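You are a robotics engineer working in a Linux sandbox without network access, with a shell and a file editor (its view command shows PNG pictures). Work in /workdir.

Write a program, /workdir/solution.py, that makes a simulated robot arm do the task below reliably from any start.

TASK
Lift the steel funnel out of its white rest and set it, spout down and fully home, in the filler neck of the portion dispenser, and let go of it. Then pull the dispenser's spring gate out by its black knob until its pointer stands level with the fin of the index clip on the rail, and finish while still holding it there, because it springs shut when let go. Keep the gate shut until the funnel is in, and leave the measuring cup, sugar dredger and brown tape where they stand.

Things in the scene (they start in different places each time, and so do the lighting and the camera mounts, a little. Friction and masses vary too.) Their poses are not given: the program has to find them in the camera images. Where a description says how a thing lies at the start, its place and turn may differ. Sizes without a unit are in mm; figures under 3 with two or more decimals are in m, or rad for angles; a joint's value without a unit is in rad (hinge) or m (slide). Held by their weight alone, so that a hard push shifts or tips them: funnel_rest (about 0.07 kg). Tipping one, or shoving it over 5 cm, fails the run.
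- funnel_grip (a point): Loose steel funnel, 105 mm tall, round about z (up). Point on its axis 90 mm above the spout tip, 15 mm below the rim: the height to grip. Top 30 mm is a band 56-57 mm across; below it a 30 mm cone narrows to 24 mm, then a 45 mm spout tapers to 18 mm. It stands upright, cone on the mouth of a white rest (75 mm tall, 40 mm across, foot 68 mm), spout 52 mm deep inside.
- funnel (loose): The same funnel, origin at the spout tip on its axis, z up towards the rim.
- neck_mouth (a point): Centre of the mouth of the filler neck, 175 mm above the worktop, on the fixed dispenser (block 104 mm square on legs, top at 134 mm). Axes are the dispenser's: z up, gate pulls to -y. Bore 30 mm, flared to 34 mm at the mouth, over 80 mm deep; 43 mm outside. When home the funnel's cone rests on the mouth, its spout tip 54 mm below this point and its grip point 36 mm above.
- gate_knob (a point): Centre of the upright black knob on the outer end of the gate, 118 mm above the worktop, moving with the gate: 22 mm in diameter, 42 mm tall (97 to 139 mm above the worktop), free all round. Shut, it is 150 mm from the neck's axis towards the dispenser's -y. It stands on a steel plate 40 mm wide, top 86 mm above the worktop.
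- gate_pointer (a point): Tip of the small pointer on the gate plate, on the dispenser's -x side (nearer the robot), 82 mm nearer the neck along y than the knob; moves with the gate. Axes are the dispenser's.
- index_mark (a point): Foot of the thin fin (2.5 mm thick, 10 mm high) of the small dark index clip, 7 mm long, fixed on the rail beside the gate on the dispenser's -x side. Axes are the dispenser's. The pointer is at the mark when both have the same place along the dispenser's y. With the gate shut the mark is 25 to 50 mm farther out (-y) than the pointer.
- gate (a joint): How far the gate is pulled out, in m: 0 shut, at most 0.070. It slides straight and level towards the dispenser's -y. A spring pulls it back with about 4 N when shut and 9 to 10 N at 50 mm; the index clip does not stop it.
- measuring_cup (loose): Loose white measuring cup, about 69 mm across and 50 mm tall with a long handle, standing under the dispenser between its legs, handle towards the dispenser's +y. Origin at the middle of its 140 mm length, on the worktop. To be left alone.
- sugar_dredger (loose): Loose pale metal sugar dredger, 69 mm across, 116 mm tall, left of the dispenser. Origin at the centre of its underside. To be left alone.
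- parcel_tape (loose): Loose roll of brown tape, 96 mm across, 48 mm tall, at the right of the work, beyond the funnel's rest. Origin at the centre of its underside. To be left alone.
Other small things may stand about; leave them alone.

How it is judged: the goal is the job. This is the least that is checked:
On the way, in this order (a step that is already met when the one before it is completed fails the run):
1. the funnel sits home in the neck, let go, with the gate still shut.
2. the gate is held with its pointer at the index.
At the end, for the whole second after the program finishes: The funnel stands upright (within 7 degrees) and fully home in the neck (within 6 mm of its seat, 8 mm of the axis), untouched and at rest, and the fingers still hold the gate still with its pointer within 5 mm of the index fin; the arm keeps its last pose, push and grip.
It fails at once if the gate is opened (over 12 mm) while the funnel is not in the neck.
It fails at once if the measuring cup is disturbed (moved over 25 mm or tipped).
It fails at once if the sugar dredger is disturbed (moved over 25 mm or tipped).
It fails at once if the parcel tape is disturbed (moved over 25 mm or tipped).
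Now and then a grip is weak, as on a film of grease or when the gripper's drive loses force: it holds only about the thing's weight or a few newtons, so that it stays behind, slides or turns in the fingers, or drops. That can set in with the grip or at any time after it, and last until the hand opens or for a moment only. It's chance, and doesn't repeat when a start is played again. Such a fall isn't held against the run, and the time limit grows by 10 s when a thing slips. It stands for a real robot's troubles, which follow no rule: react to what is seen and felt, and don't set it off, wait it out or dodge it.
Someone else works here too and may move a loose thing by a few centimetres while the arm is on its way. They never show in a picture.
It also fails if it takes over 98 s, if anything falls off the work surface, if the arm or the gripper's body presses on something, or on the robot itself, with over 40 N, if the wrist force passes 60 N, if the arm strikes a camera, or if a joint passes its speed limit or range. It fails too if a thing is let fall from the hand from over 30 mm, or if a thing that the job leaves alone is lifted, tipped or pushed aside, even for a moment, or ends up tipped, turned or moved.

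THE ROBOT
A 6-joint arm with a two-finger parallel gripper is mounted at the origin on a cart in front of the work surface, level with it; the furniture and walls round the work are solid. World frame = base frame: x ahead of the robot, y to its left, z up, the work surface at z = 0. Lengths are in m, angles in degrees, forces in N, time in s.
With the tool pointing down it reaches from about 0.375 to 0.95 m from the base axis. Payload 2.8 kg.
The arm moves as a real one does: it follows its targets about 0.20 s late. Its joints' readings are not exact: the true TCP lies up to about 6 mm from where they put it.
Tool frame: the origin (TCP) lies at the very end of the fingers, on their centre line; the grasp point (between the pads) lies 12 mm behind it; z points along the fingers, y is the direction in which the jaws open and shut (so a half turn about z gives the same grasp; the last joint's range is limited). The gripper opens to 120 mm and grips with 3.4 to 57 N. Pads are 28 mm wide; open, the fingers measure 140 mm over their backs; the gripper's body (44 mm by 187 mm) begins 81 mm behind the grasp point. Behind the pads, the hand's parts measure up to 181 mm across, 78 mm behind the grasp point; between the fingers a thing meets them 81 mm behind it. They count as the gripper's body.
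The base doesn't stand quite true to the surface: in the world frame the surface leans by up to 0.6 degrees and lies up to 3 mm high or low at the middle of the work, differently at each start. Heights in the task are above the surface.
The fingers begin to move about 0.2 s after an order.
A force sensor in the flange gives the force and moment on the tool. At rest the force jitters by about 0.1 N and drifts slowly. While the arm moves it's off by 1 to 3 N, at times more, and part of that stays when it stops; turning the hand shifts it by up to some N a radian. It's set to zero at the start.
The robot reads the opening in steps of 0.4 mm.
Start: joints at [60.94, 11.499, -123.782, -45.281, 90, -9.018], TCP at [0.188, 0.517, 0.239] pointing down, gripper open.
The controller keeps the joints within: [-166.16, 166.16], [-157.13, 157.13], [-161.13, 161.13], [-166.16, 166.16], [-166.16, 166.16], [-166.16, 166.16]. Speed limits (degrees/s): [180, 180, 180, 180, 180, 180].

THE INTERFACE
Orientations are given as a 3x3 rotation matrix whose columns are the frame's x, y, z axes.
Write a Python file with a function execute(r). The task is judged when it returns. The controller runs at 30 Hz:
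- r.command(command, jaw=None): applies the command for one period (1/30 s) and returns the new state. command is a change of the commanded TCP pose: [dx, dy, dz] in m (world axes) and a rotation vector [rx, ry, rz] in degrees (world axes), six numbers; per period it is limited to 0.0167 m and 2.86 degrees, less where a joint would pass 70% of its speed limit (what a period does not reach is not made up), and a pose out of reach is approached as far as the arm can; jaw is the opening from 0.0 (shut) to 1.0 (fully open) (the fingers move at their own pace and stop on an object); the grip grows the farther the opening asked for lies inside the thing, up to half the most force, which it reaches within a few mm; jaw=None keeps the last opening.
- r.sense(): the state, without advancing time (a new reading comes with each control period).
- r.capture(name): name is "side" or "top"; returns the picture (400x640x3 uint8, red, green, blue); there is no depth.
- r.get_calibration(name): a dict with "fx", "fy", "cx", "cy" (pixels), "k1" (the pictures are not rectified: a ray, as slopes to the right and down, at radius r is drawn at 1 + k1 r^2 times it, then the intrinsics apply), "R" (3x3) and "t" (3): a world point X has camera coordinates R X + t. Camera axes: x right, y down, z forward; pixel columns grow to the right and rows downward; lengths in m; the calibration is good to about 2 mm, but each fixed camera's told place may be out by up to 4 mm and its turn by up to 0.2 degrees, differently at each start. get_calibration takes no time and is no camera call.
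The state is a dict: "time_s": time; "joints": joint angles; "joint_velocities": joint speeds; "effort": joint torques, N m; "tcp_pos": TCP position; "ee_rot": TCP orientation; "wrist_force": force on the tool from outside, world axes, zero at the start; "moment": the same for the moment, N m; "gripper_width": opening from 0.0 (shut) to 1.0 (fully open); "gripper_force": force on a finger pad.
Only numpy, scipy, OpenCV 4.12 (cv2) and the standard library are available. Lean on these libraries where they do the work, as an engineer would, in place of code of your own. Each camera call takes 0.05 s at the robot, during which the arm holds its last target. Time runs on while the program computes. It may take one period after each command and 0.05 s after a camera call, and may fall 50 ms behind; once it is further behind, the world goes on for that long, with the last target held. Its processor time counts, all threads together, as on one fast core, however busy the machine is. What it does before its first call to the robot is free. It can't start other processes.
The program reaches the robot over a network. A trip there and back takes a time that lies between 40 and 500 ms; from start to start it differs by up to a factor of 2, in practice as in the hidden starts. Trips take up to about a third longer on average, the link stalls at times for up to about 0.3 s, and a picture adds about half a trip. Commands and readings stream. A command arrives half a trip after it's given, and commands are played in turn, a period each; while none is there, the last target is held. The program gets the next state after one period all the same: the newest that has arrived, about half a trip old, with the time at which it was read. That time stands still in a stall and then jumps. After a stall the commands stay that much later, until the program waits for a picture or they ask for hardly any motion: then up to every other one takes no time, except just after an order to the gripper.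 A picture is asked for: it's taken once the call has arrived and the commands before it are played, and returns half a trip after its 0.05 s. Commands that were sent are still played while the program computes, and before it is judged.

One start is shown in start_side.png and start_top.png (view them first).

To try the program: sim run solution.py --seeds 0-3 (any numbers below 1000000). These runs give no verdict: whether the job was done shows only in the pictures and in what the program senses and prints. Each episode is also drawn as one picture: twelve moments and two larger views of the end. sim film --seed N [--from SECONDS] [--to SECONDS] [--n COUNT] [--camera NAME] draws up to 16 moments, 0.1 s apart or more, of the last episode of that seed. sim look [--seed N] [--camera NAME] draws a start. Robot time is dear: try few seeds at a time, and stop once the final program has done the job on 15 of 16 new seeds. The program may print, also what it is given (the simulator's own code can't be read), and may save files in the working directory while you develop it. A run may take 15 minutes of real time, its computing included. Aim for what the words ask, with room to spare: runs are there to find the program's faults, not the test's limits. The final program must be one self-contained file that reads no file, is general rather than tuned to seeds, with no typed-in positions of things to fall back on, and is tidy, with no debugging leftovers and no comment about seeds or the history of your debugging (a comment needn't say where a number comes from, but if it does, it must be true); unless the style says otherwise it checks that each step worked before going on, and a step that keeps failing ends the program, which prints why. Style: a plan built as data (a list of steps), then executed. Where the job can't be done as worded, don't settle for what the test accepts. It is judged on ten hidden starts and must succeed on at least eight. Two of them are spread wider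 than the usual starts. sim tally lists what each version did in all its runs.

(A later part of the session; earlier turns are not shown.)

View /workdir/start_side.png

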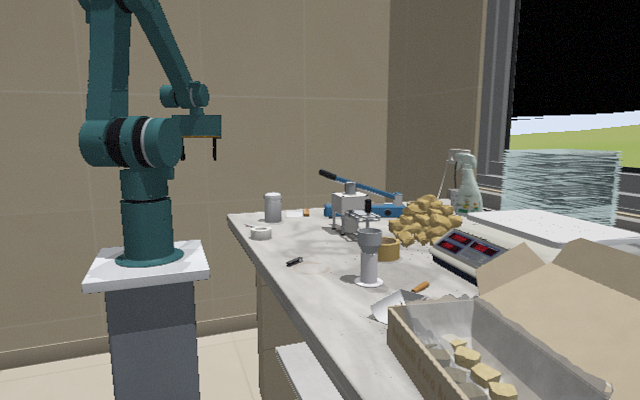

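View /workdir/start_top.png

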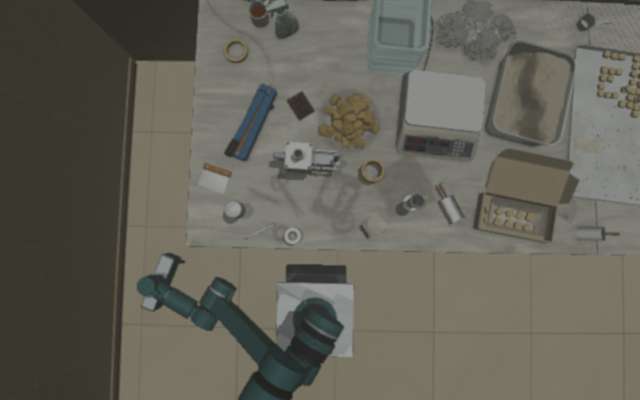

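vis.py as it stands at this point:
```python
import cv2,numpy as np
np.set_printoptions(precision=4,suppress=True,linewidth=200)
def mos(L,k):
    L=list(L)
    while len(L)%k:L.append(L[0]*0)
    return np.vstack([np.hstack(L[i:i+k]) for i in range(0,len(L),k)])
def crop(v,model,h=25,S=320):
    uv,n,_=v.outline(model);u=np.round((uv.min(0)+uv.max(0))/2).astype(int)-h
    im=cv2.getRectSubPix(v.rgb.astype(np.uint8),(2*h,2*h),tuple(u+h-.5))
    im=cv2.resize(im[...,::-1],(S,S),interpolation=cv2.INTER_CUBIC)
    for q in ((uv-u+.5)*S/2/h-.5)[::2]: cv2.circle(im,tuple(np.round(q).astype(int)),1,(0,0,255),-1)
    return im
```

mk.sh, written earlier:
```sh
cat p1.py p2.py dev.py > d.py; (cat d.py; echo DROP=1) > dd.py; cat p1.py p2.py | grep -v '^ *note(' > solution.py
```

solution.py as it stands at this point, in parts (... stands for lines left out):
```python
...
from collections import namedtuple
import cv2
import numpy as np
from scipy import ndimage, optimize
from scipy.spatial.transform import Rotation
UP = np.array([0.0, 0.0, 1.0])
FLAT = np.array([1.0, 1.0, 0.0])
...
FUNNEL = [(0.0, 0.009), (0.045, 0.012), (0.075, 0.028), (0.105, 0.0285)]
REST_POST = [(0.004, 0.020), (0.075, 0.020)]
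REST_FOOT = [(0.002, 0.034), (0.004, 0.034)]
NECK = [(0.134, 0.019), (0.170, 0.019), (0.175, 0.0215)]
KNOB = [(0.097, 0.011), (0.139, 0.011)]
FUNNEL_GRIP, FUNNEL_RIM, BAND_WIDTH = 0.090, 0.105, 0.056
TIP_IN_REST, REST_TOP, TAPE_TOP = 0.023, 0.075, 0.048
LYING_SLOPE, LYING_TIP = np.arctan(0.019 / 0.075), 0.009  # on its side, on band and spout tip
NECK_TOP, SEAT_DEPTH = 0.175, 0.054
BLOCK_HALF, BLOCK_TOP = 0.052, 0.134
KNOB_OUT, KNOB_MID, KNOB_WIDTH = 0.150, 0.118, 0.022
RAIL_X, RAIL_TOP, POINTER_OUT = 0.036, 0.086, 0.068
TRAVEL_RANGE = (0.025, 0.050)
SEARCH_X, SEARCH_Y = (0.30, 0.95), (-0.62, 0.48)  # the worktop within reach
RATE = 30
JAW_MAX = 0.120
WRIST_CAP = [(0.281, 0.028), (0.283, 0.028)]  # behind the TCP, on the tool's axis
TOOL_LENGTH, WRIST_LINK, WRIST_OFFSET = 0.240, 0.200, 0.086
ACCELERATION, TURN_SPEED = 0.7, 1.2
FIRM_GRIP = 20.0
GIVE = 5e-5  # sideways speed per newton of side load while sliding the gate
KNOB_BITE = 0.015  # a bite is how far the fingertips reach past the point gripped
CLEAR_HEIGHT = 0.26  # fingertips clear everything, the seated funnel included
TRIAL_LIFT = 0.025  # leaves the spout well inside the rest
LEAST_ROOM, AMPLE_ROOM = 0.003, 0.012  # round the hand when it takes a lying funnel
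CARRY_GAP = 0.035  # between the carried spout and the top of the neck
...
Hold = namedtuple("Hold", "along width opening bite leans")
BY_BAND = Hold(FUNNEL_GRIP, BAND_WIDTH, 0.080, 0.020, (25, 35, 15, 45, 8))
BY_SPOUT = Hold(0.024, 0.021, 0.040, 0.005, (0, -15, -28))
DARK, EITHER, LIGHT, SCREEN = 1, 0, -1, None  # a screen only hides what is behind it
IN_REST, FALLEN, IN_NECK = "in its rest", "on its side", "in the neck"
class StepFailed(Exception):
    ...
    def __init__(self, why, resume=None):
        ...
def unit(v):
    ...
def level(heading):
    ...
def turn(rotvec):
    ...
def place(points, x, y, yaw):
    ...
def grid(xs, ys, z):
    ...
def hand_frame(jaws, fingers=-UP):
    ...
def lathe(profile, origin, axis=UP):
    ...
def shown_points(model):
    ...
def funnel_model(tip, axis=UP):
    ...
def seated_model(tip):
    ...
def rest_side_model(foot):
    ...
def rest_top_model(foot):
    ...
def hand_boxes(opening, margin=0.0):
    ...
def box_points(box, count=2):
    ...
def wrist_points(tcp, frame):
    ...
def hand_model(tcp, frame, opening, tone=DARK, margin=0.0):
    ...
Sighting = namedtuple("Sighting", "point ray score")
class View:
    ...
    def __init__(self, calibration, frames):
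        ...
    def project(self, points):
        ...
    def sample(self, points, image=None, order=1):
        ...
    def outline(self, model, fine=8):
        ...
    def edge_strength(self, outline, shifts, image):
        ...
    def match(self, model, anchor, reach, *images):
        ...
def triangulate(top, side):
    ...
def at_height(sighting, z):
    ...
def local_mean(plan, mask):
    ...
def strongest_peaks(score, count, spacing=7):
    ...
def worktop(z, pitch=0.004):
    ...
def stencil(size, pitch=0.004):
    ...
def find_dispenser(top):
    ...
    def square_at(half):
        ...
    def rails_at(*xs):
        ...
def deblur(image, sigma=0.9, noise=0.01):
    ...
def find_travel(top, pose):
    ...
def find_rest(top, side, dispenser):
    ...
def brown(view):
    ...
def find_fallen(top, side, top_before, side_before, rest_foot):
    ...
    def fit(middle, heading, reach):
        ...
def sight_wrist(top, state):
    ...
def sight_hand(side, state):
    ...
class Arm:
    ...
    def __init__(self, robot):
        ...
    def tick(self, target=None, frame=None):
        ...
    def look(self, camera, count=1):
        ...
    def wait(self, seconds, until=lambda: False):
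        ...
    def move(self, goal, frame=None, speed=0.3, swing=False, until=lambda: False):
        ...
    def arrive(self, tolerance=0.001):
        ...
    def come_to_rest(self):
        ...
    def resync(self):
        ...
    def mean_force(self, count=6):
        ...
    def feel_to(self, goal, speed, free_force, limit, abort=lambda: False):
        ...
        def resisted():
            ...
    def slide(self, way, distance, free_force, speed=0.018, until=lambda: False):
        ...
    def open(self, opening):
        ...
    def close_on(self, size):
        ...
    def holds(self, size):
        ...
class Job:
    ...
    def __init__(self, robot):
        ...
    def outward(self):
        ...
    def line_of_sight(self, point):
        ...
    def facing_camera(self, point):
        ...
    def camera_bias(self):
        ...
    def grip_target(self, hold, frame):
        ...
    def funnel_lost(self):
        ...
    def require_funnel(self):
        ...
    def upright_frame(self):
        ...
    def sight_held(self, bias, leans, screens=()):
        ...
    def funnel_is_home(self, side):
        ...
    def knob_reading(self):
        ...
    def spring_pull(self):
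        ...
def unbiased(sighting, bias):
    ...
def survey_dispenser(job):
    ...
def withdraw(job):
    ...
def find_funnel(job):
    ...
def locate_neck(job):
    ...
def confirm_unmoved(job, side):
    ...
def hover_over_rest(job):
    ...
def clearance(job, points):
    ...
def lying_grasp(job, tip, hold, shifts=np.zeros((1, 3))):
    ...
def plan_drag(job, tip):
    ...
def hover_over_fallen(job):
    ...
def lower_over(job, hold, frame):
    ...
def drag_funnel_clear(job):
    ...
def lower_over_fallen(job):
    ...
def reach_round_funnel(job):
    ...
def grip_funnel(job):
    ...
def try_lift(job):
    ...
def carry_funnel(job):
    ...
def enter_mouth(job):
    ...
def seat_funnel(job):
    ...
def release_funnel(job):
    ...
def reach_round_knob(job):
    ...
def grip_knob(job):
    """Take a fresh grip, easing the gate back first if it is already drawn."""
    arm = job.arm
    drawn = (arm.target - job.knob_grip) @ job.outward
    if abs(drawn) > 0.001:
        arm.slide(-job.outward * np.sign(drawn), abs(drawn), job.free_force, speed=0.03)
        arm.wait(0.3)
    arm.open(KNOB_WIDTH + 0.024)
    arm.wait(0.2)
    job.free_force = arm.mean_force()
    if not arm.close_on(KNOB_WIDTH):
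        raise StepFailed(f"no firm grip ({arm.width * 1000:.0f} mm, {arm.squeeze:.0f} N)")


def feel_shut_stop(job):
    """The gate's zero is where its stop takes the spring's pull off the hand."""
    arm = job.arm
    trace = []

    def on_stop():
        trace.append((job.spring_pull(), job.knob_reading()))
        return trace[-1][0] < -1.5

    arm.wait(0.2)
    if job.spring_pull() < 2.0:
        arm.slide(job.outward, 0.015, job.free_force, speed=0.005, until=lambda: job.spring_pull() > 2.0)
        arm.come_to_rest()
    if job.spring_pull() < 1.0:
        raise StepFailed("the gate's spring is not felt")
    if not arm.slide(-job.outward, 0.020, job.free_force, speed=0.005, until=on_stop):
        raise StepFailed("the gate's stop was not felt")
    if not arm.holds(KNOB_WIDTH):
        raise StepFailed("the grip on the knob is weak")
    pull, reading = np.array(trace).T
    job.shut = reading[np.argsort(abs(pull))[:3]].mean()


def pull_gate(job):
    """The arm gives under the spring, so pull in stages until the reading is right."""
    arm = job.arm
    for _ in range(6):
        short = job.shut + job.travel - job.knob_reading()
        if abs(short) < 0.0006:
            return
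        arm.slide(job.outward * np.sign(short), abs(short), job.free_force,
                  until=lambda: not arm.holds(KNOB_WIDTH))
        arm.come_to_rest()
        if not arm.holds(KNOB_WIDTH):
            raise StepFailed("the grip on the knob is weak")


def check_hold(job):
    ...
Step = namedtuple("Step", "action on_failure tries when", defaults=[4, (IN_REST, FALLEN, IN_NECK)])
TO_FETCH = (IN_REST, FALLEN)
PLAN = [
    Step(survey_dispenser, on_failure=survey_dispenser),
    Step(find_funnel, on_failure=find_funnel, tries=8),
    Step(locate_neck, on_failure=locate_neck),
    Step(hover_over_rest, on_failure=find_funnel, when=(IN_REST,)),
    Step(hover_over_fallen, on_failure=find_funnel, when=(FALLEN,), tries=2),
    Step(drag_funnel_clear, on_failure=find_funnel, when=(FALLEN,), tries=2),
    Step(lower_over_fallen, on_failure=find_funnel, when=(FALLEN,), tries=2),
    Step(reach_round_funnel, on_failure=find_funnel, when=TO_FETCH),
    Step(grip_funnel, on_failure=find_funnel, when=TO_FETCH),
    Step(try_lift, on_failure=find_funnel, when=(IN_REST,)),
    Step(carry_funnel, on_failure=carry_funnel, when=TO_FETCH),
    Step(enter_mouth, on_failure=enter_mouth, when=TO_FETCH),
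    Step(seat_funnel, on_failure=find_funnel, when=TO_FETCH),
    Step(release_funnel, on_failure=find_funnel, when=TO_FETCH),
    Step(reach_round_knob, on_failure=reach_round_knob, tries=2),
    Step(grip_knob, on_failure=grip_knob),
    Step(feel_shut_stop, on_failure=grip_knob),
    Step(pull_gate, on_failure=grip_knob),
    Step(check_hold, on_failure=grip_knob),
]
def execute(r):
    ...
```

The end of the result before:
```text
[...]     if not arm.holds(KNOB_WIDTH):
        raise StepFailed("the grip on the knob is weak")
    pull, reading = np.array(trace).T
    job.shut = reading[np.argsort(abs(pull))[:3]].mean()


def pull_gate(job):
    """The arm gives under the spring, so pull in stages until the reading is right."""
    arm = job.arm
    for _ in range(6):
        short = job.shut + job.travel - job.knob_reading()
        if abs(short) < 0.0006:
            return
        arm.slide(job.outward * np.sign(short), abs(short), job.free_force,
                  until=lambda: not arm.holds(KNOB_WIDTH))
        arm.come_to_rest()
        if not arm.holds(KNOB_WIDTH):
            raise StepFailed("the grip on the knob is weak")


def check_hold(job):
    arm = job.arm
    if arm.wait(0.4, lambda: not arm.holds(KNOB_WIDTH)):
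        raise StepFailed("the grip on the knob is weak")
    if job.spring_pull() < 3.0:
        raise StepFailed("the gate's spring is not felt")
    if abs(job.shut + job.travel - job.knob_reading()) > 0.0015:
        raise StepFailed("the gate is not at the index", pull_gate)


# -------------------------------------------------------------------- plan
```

```bash
cd /workdir; python3 - <<'E'
def rep(s,a,b):
    assert s.count(a)==1,a
    return s.replace(a,b)
s=open('p2.py').read()
a=s.index("    trace = []\n");b=s.index("    arm.wait(0.2)\n    if job.spring_pull() < 2.0")
s=s[:a]+s[b:]
s=rep(s,"if not arm.slide(-job.outward, 0.020, job.free_force, speed=0.005, until=on_stop):","if not arm.slide(-job.outward, 0.020, job.free_force, speed=0.005,\n                     until=lambda: job.spring_pull() < -1.5):")
a=s.index("    pull, reading = np.array");b=s.index("def pull_gate")
s=s[:a]+"    job.shut = job.knob_reading()\n\n\n"+s[b:]
open('p2.py','w').write(s)
E
sh mk.sh; sim run solution.py --seeds 2000-2007
```

```text
seed 2000: ran (49.02 s, 0.9 s of it while the program computed)
  peaks (forces smoothed over 0.04 s; joint_speed as a share of its limit): {'wrist_N': 13.7, 'joint_speed': 0.47}
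  printed:
    Done: funnel home; gate held 44.4 mm out against 9.3 N, index at 44.8 mm.
seed 2001: ran (57.02 s, 0.88 s of it while the program computed)
  peaks (forces smoothed over 0.04 s; joint_speed as a share of its limit): {'wrist_N': 14.94, 'joint_speed': 0.48}
  printed:
    Done: funnel home; gate held 41.0 mm out against 9.3 N, index at 41.6 mm.
seed 2002: ran (57.3 s, 1.27 s of it while the program computed)
  peaks (forces smoothed over 0.04 s; joint_speed as a share of its limit): {'wrist_N': 32.75, 'joint_speed': 0.37}
  printed:
    Done: funnel home; gate held 45.0 mm out against 10.2 N, index at 45.5 mm.
seed 2003: ran (49.0 s, 0.98 s of it while the program computed)
  peaks (forces smoothed over 0.04 s; joint_speed as a share of its limit): {'wrist_N': 12.95, 'joint_speed': 0.47}
  printed:
    Done: funnel home; gate held 44.9 mm out against 8.8 N, index at 45.2 mm.
seed 2004: ran (54.53 s, 0.88 s of it while the program computed)
  peaks (forces smoothed over 0.04 s; joint_speed as a share of its limit): {'wrist_N': 11.65, 'joint_speed': 0.46}
  printed:
    19.9 s, try_lift: the grip on the funnel is weak
    Done: funnel home; gate held 47.7 mm out against 9.1 N, index at 48.1 mm.
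seed 2005: ran (50.18 s, 0.93 s of it while the program computed)
  peaks (forces smoothed over 0.04 s; joint_speed as a share of its limit): {'wrist_N': 16.15, 'joint_speed': 0.5}
  printed:
    Done: funnel home; gate held 34.1 mm out against 8.3 N, index at 34.5 mm.
seed 2006: ran (53.33 s, 0.79 s of it while the program computed)
  peaks (forces smoothed over 0.04 s; joint_speed as a share of its limit): {'wrist_N': 27.47, 'joint_speed': 0.35}
  printed:
    Done: funnel home; gate held 26.4 mm out against 8.3 N, index at 26.8 mm.
seed 2007: ran (53.49 s, 0.88 s of it while the program computed)
  peaks (forces smoothed over 0.04 s; joint_speed as a share of its limit): {'wrist_N': 11.87, 'joint_speed': 0.39}
  printed:
    Done: funnel home; gate held 35.0 mm out against 8.3 N, index at 35.4 mm.
seed 2000 drawn, picture: /workdir/pics/film_51_2000.png
seed 2001 drawn, picture: /workdir/pics/film_51_2001.png
seed 2002 drawn, picture: /workdir/pics/film_51_2002.png
seed 2003 drawn, picture: /workdir/pics/film_51_2003.png
seed 2004 drawn, picture: /workdir/pics/film_51_2004.png
seed 2005 drawn, picture: /workdir/pics/film_51_2005.png
seed 2006 drawn, picture: /workdir/pics/film_51_2006.png
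seed 2007 drawn, picture: /workdir/pics/film_51_2007.png
8 run
```

```bash
cd /workdir; sim run solution.py --seeds 2008-2015 | grep -v drawn; cat > m.py <<'E'
import cv2,glob
from vis import mos
A=[];B=[]
for s in range(2000,2016):
    im=cv2.imread(sorted(glob.glob('pics/film_*_%d.png'%s))[-1])
    a=cv2.resize(im[820:1010,820:1050],None,fx=2.1,fy=2.1,interpolation=cv2.INTER_CUBIC);b=cv2.resize(im[820:960,200:430],None,fx=2.1,fy=2.1,interpolation=cv2.INTER_CUBIC)
    for x in(a,b):cv2.putText(x,str(s),(3,14),0,.5,(0,0,255))
    A.append(a);B.append(b)
cv2.imwrite('z1.png',mos(A,4));cv2.imwrite('z2.png',mos(B,4))
E
python3 m.py; sim tally
```

View /workdir/z1.png

View /workdir/z2.png

```text
seed 2008: ran (49.11 s, 0.83 s of it while the program computed)
  peaks (forces smoothed over 0.04 s; joint_speed as a share of its limit): {'wrist_N': 27.41, 'joint_speed': 0.38}
  printed:
    Done: funnel home; gate held 30.5 mm out against 7.9 N, index at 30.7 mm.
seed 2009: ran (55.38 s, 0.83 s of it while the program computed)
  peaks (forces smoothed over 0.04 s; joint_speed as a share of its limit): {'wrist_N': 13.77, 'joint_speed': 0.43}
  printed:
    Done: funnel home; gate held 44.4 mm out against 9.7 N, index at 44.8 mm.
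seed 2010: ran (51.66 s, 0.91 s of it while the program computed)
  peaks (forces smoothed over 0.04 s; joint_speed as a share of its limit): {'wrist_N': 31.03, 'joint_speed': 0.47}
  printed:
    Done: funnel home; gate held 36.1 mm out against 8.8 N, index at 36.4 mm.
seed 2011: ran (47.02 s, 0.92 s of it while the program computed)
  peaks (forces smoothed over 0.04 s; joint_speed as a share of its limit): {'wrist_N': 10.42, 'joint_speed': 0.49}
  printed:
    Done: funnel home; gate held 39.8 mm out against 7.8 N, index at 40.1 mm.
seed 2012: ran (55.05 s, 0.78 s of it while the program computed)
  peaks (forces smoothed over 0.04 s; joint_speed as a share of its limit): {'wrist_N': 16.61, 'joint_speed': 0.53}
  printed:
    Done: funnel home; gate held 29.6 mm out against 8.3 N, index at 29.9 mm.
seed 2013: ran (50.77 s, 0.77 s of it while the program computed)
  peaks (forces smoothed over 0.04 s; joint_speed as a share of its limit): {'wrist_N': 10.51, 'joint_speed': 0.47}
  printed:
    Done: funnel home; gate held 35.5 mm out against 8.3 N, index at 36.0 mm.
seed 2014: ran (46.23 s, 0.76 s of it while the program computed)
  peaks (forces smoothed over 0.04 s; joint_speed as a share of its limit): {'wrist_N': 16.36, 'joint_speed': 0.39}
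  printed:
    Done: funnel home; gate held 25.9 mm out against 7.6 N, index at 26.2 mm.
seed 2015: ran (49.54 s, 0.8 s of it while the program computed)
  peaks (forces smoothed over 0.04 s; joint_speed as a share of its limit): {'wrist_N': 14.57, 'joint_speed': 0.55}
  printed:
    Done: funnel home; gate held 45.6 mm out against 9.4 N, index at 46.1 mm.
8 run
versions 1-2: 10 runs
version 3, d.py: 4 runs, on seeds 0-3; peak wrist force 61 N, highest fall 0 mm, largest shift of a thing to be left alone 12 mm
version 4, d.py: 6 runs, on seeds 0-5; peak wrist force 45 N, highest fall 0 mm, largest shift of a thing to be left alone 1 mm
version 5, dd.py: 4 runs, on seeds 4-7; peak wrist force 61 N, highest fall 172 mm, largest shift of a thing to be left alone 57 mm
version 6, dd.py: 1 runs, on seeds 6; peak wrist force 2 N, highest fall 142 mm, largest shift of a thing to be left alone 46 mm
version 7, d.py: 6 runs, on seeds 109-114; peak wrist force 28 N, highest fall 0 mm, largest shift of a thing to be left alone 1 mm
version 8, d2.py: 1 runs, on seeds 8; peak wrist force 20 N, highest fall 41 mm, largest shift of a thing to be left alone 1 mm
version 9, dd.py: 3 runs, on seeds 6,9-10; peak wrist force 12 N, highest fall 187 mm, largest shift of a thing to be left alone 37 mm
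version 10, dd.py: 2 runs, on seeds 9-10; peak wrist force 2 N, highest fall 170 mm, largest shift of a thing to be left alone 2 mm
version 11, dd.py: 2 runs, on seeds 9-10; peak wrist force 61 N, highest fall 155 mm, largest shift of a thing to be left alone 2 mm
version 12, dd.py: 2 runs, on seeds 9-10; peak wrist force 2 N, highest fall 170 mm, largest shift of a thing to be left alone 2 mm
version 13, dd.py: 2 runs, on seeds 9-10; peak wrist force 13 N, highest fall 181 mm, largest shift of a thing to be left alone 2 mm
version 14, solution.py as it stands: 16 runs, on seeds 2000-2015; peak wrist force 33 N, highest fall 0 mm, largest shift of a thing to be left alone 1 mm
```

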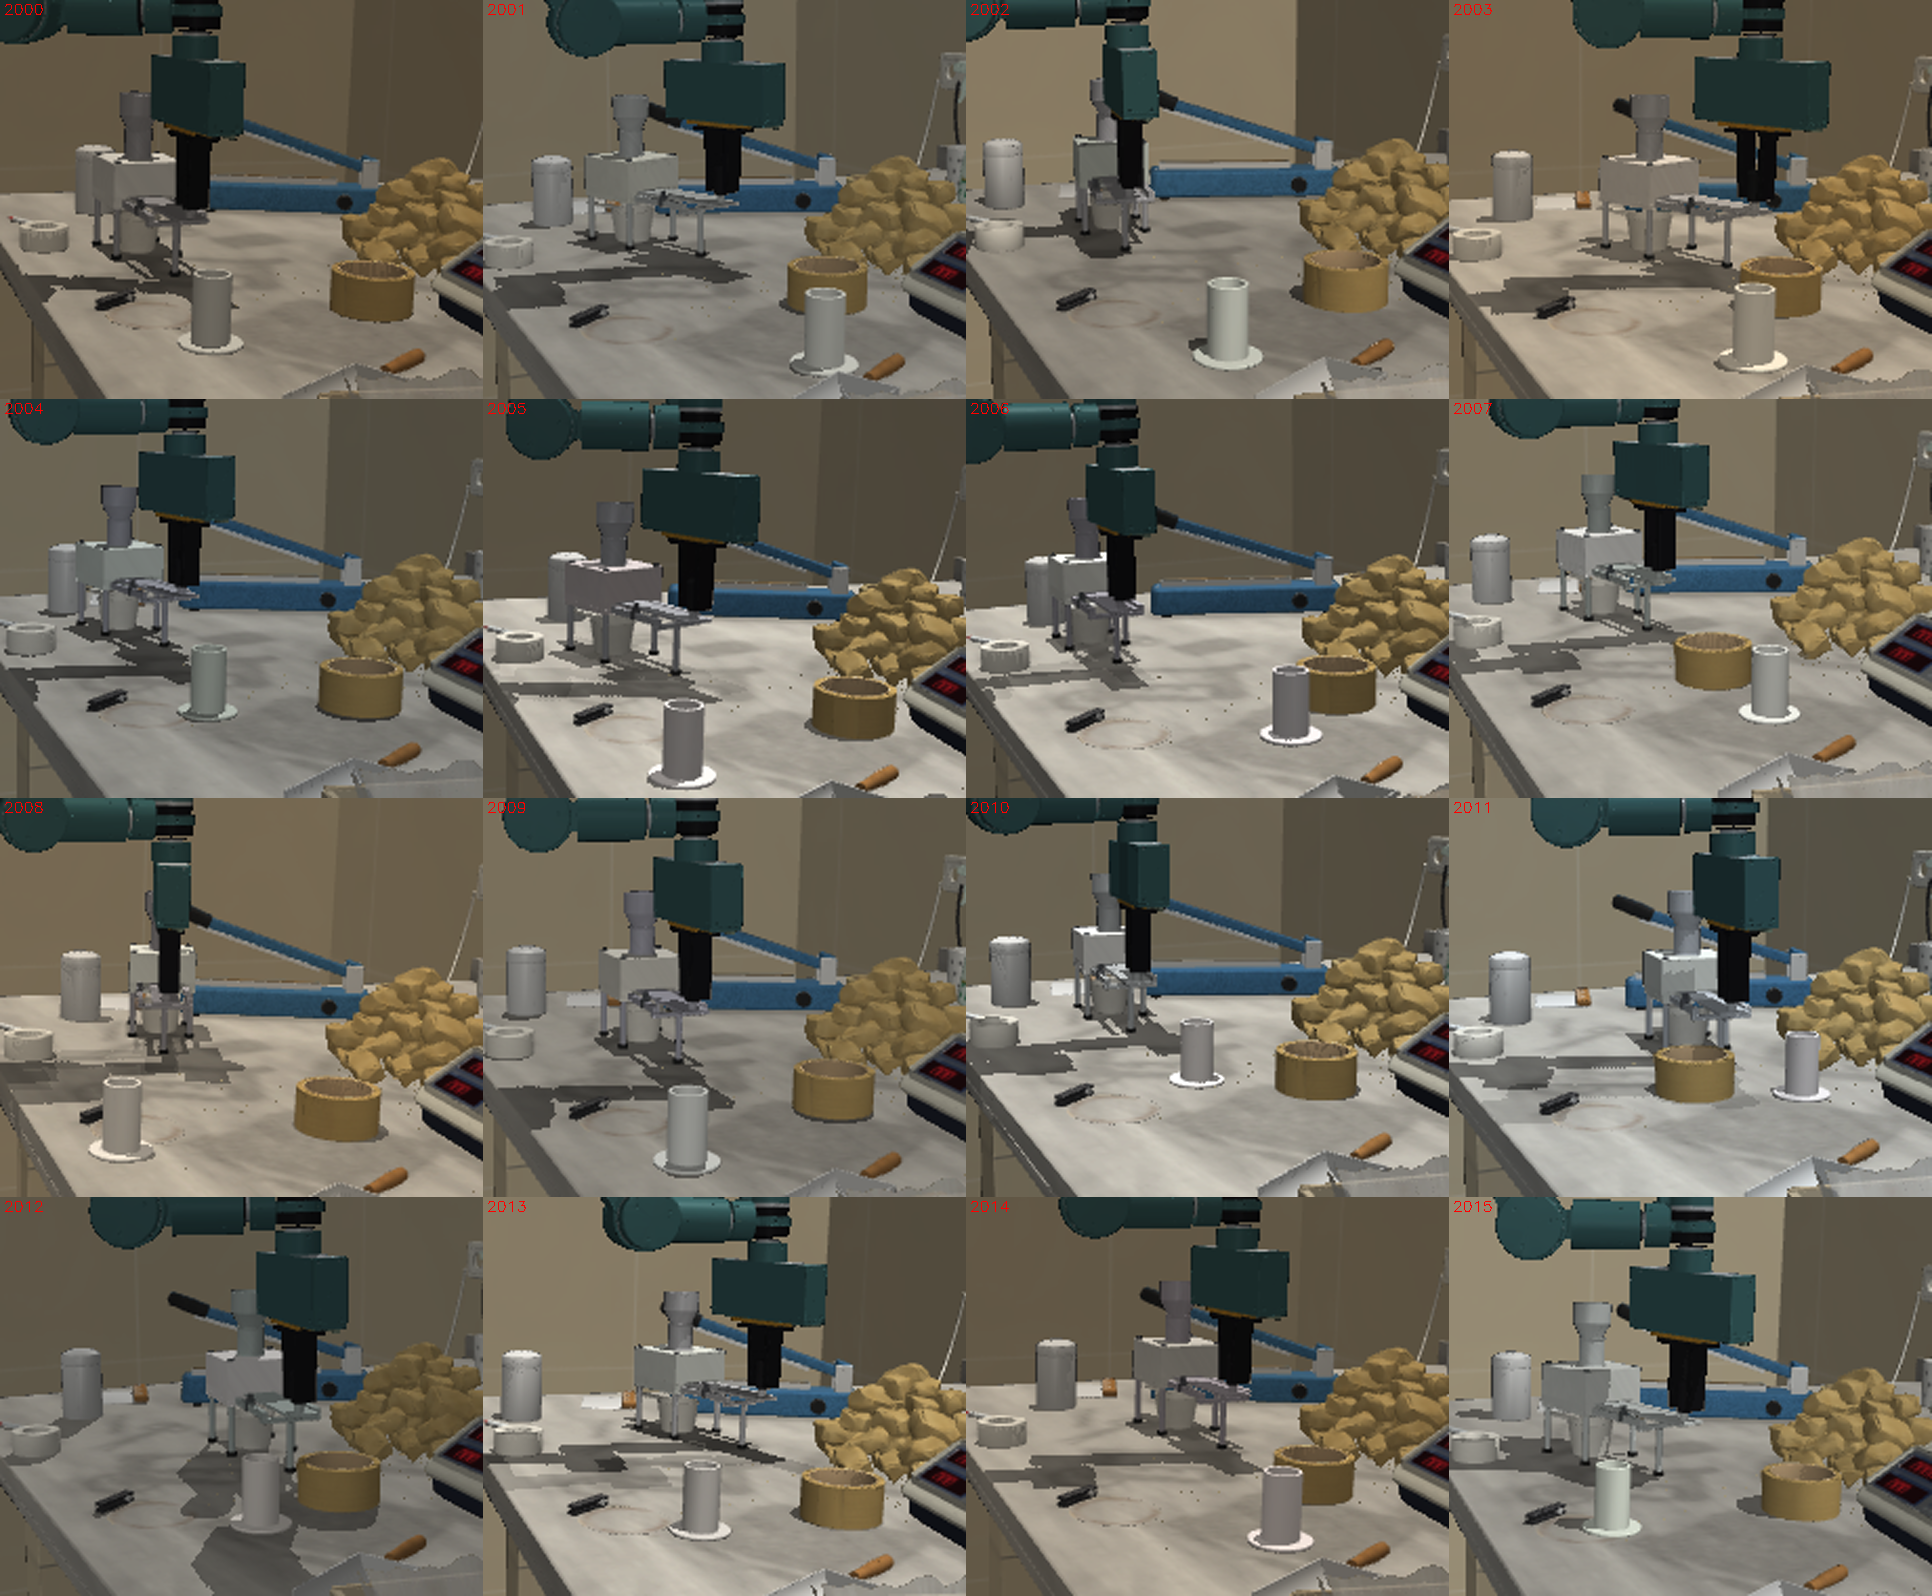

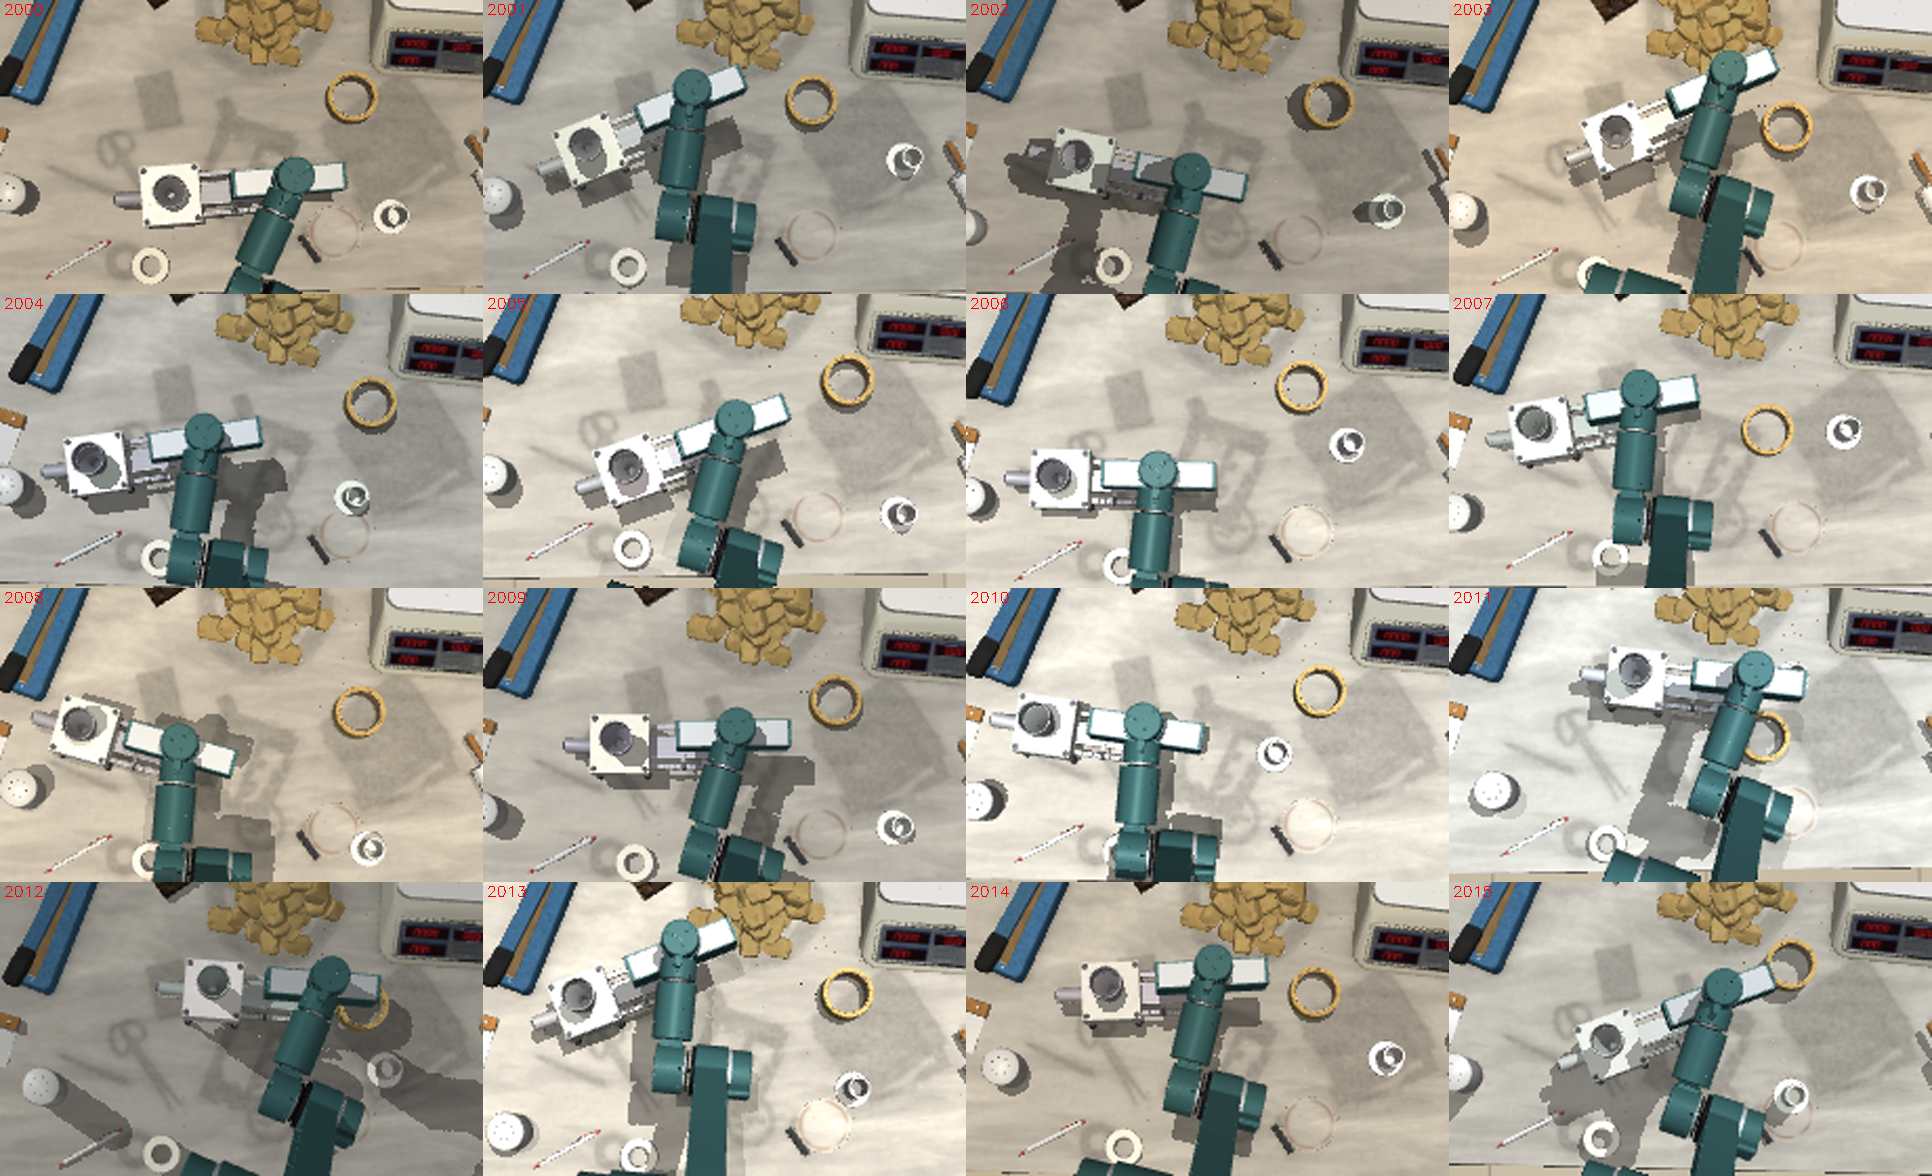

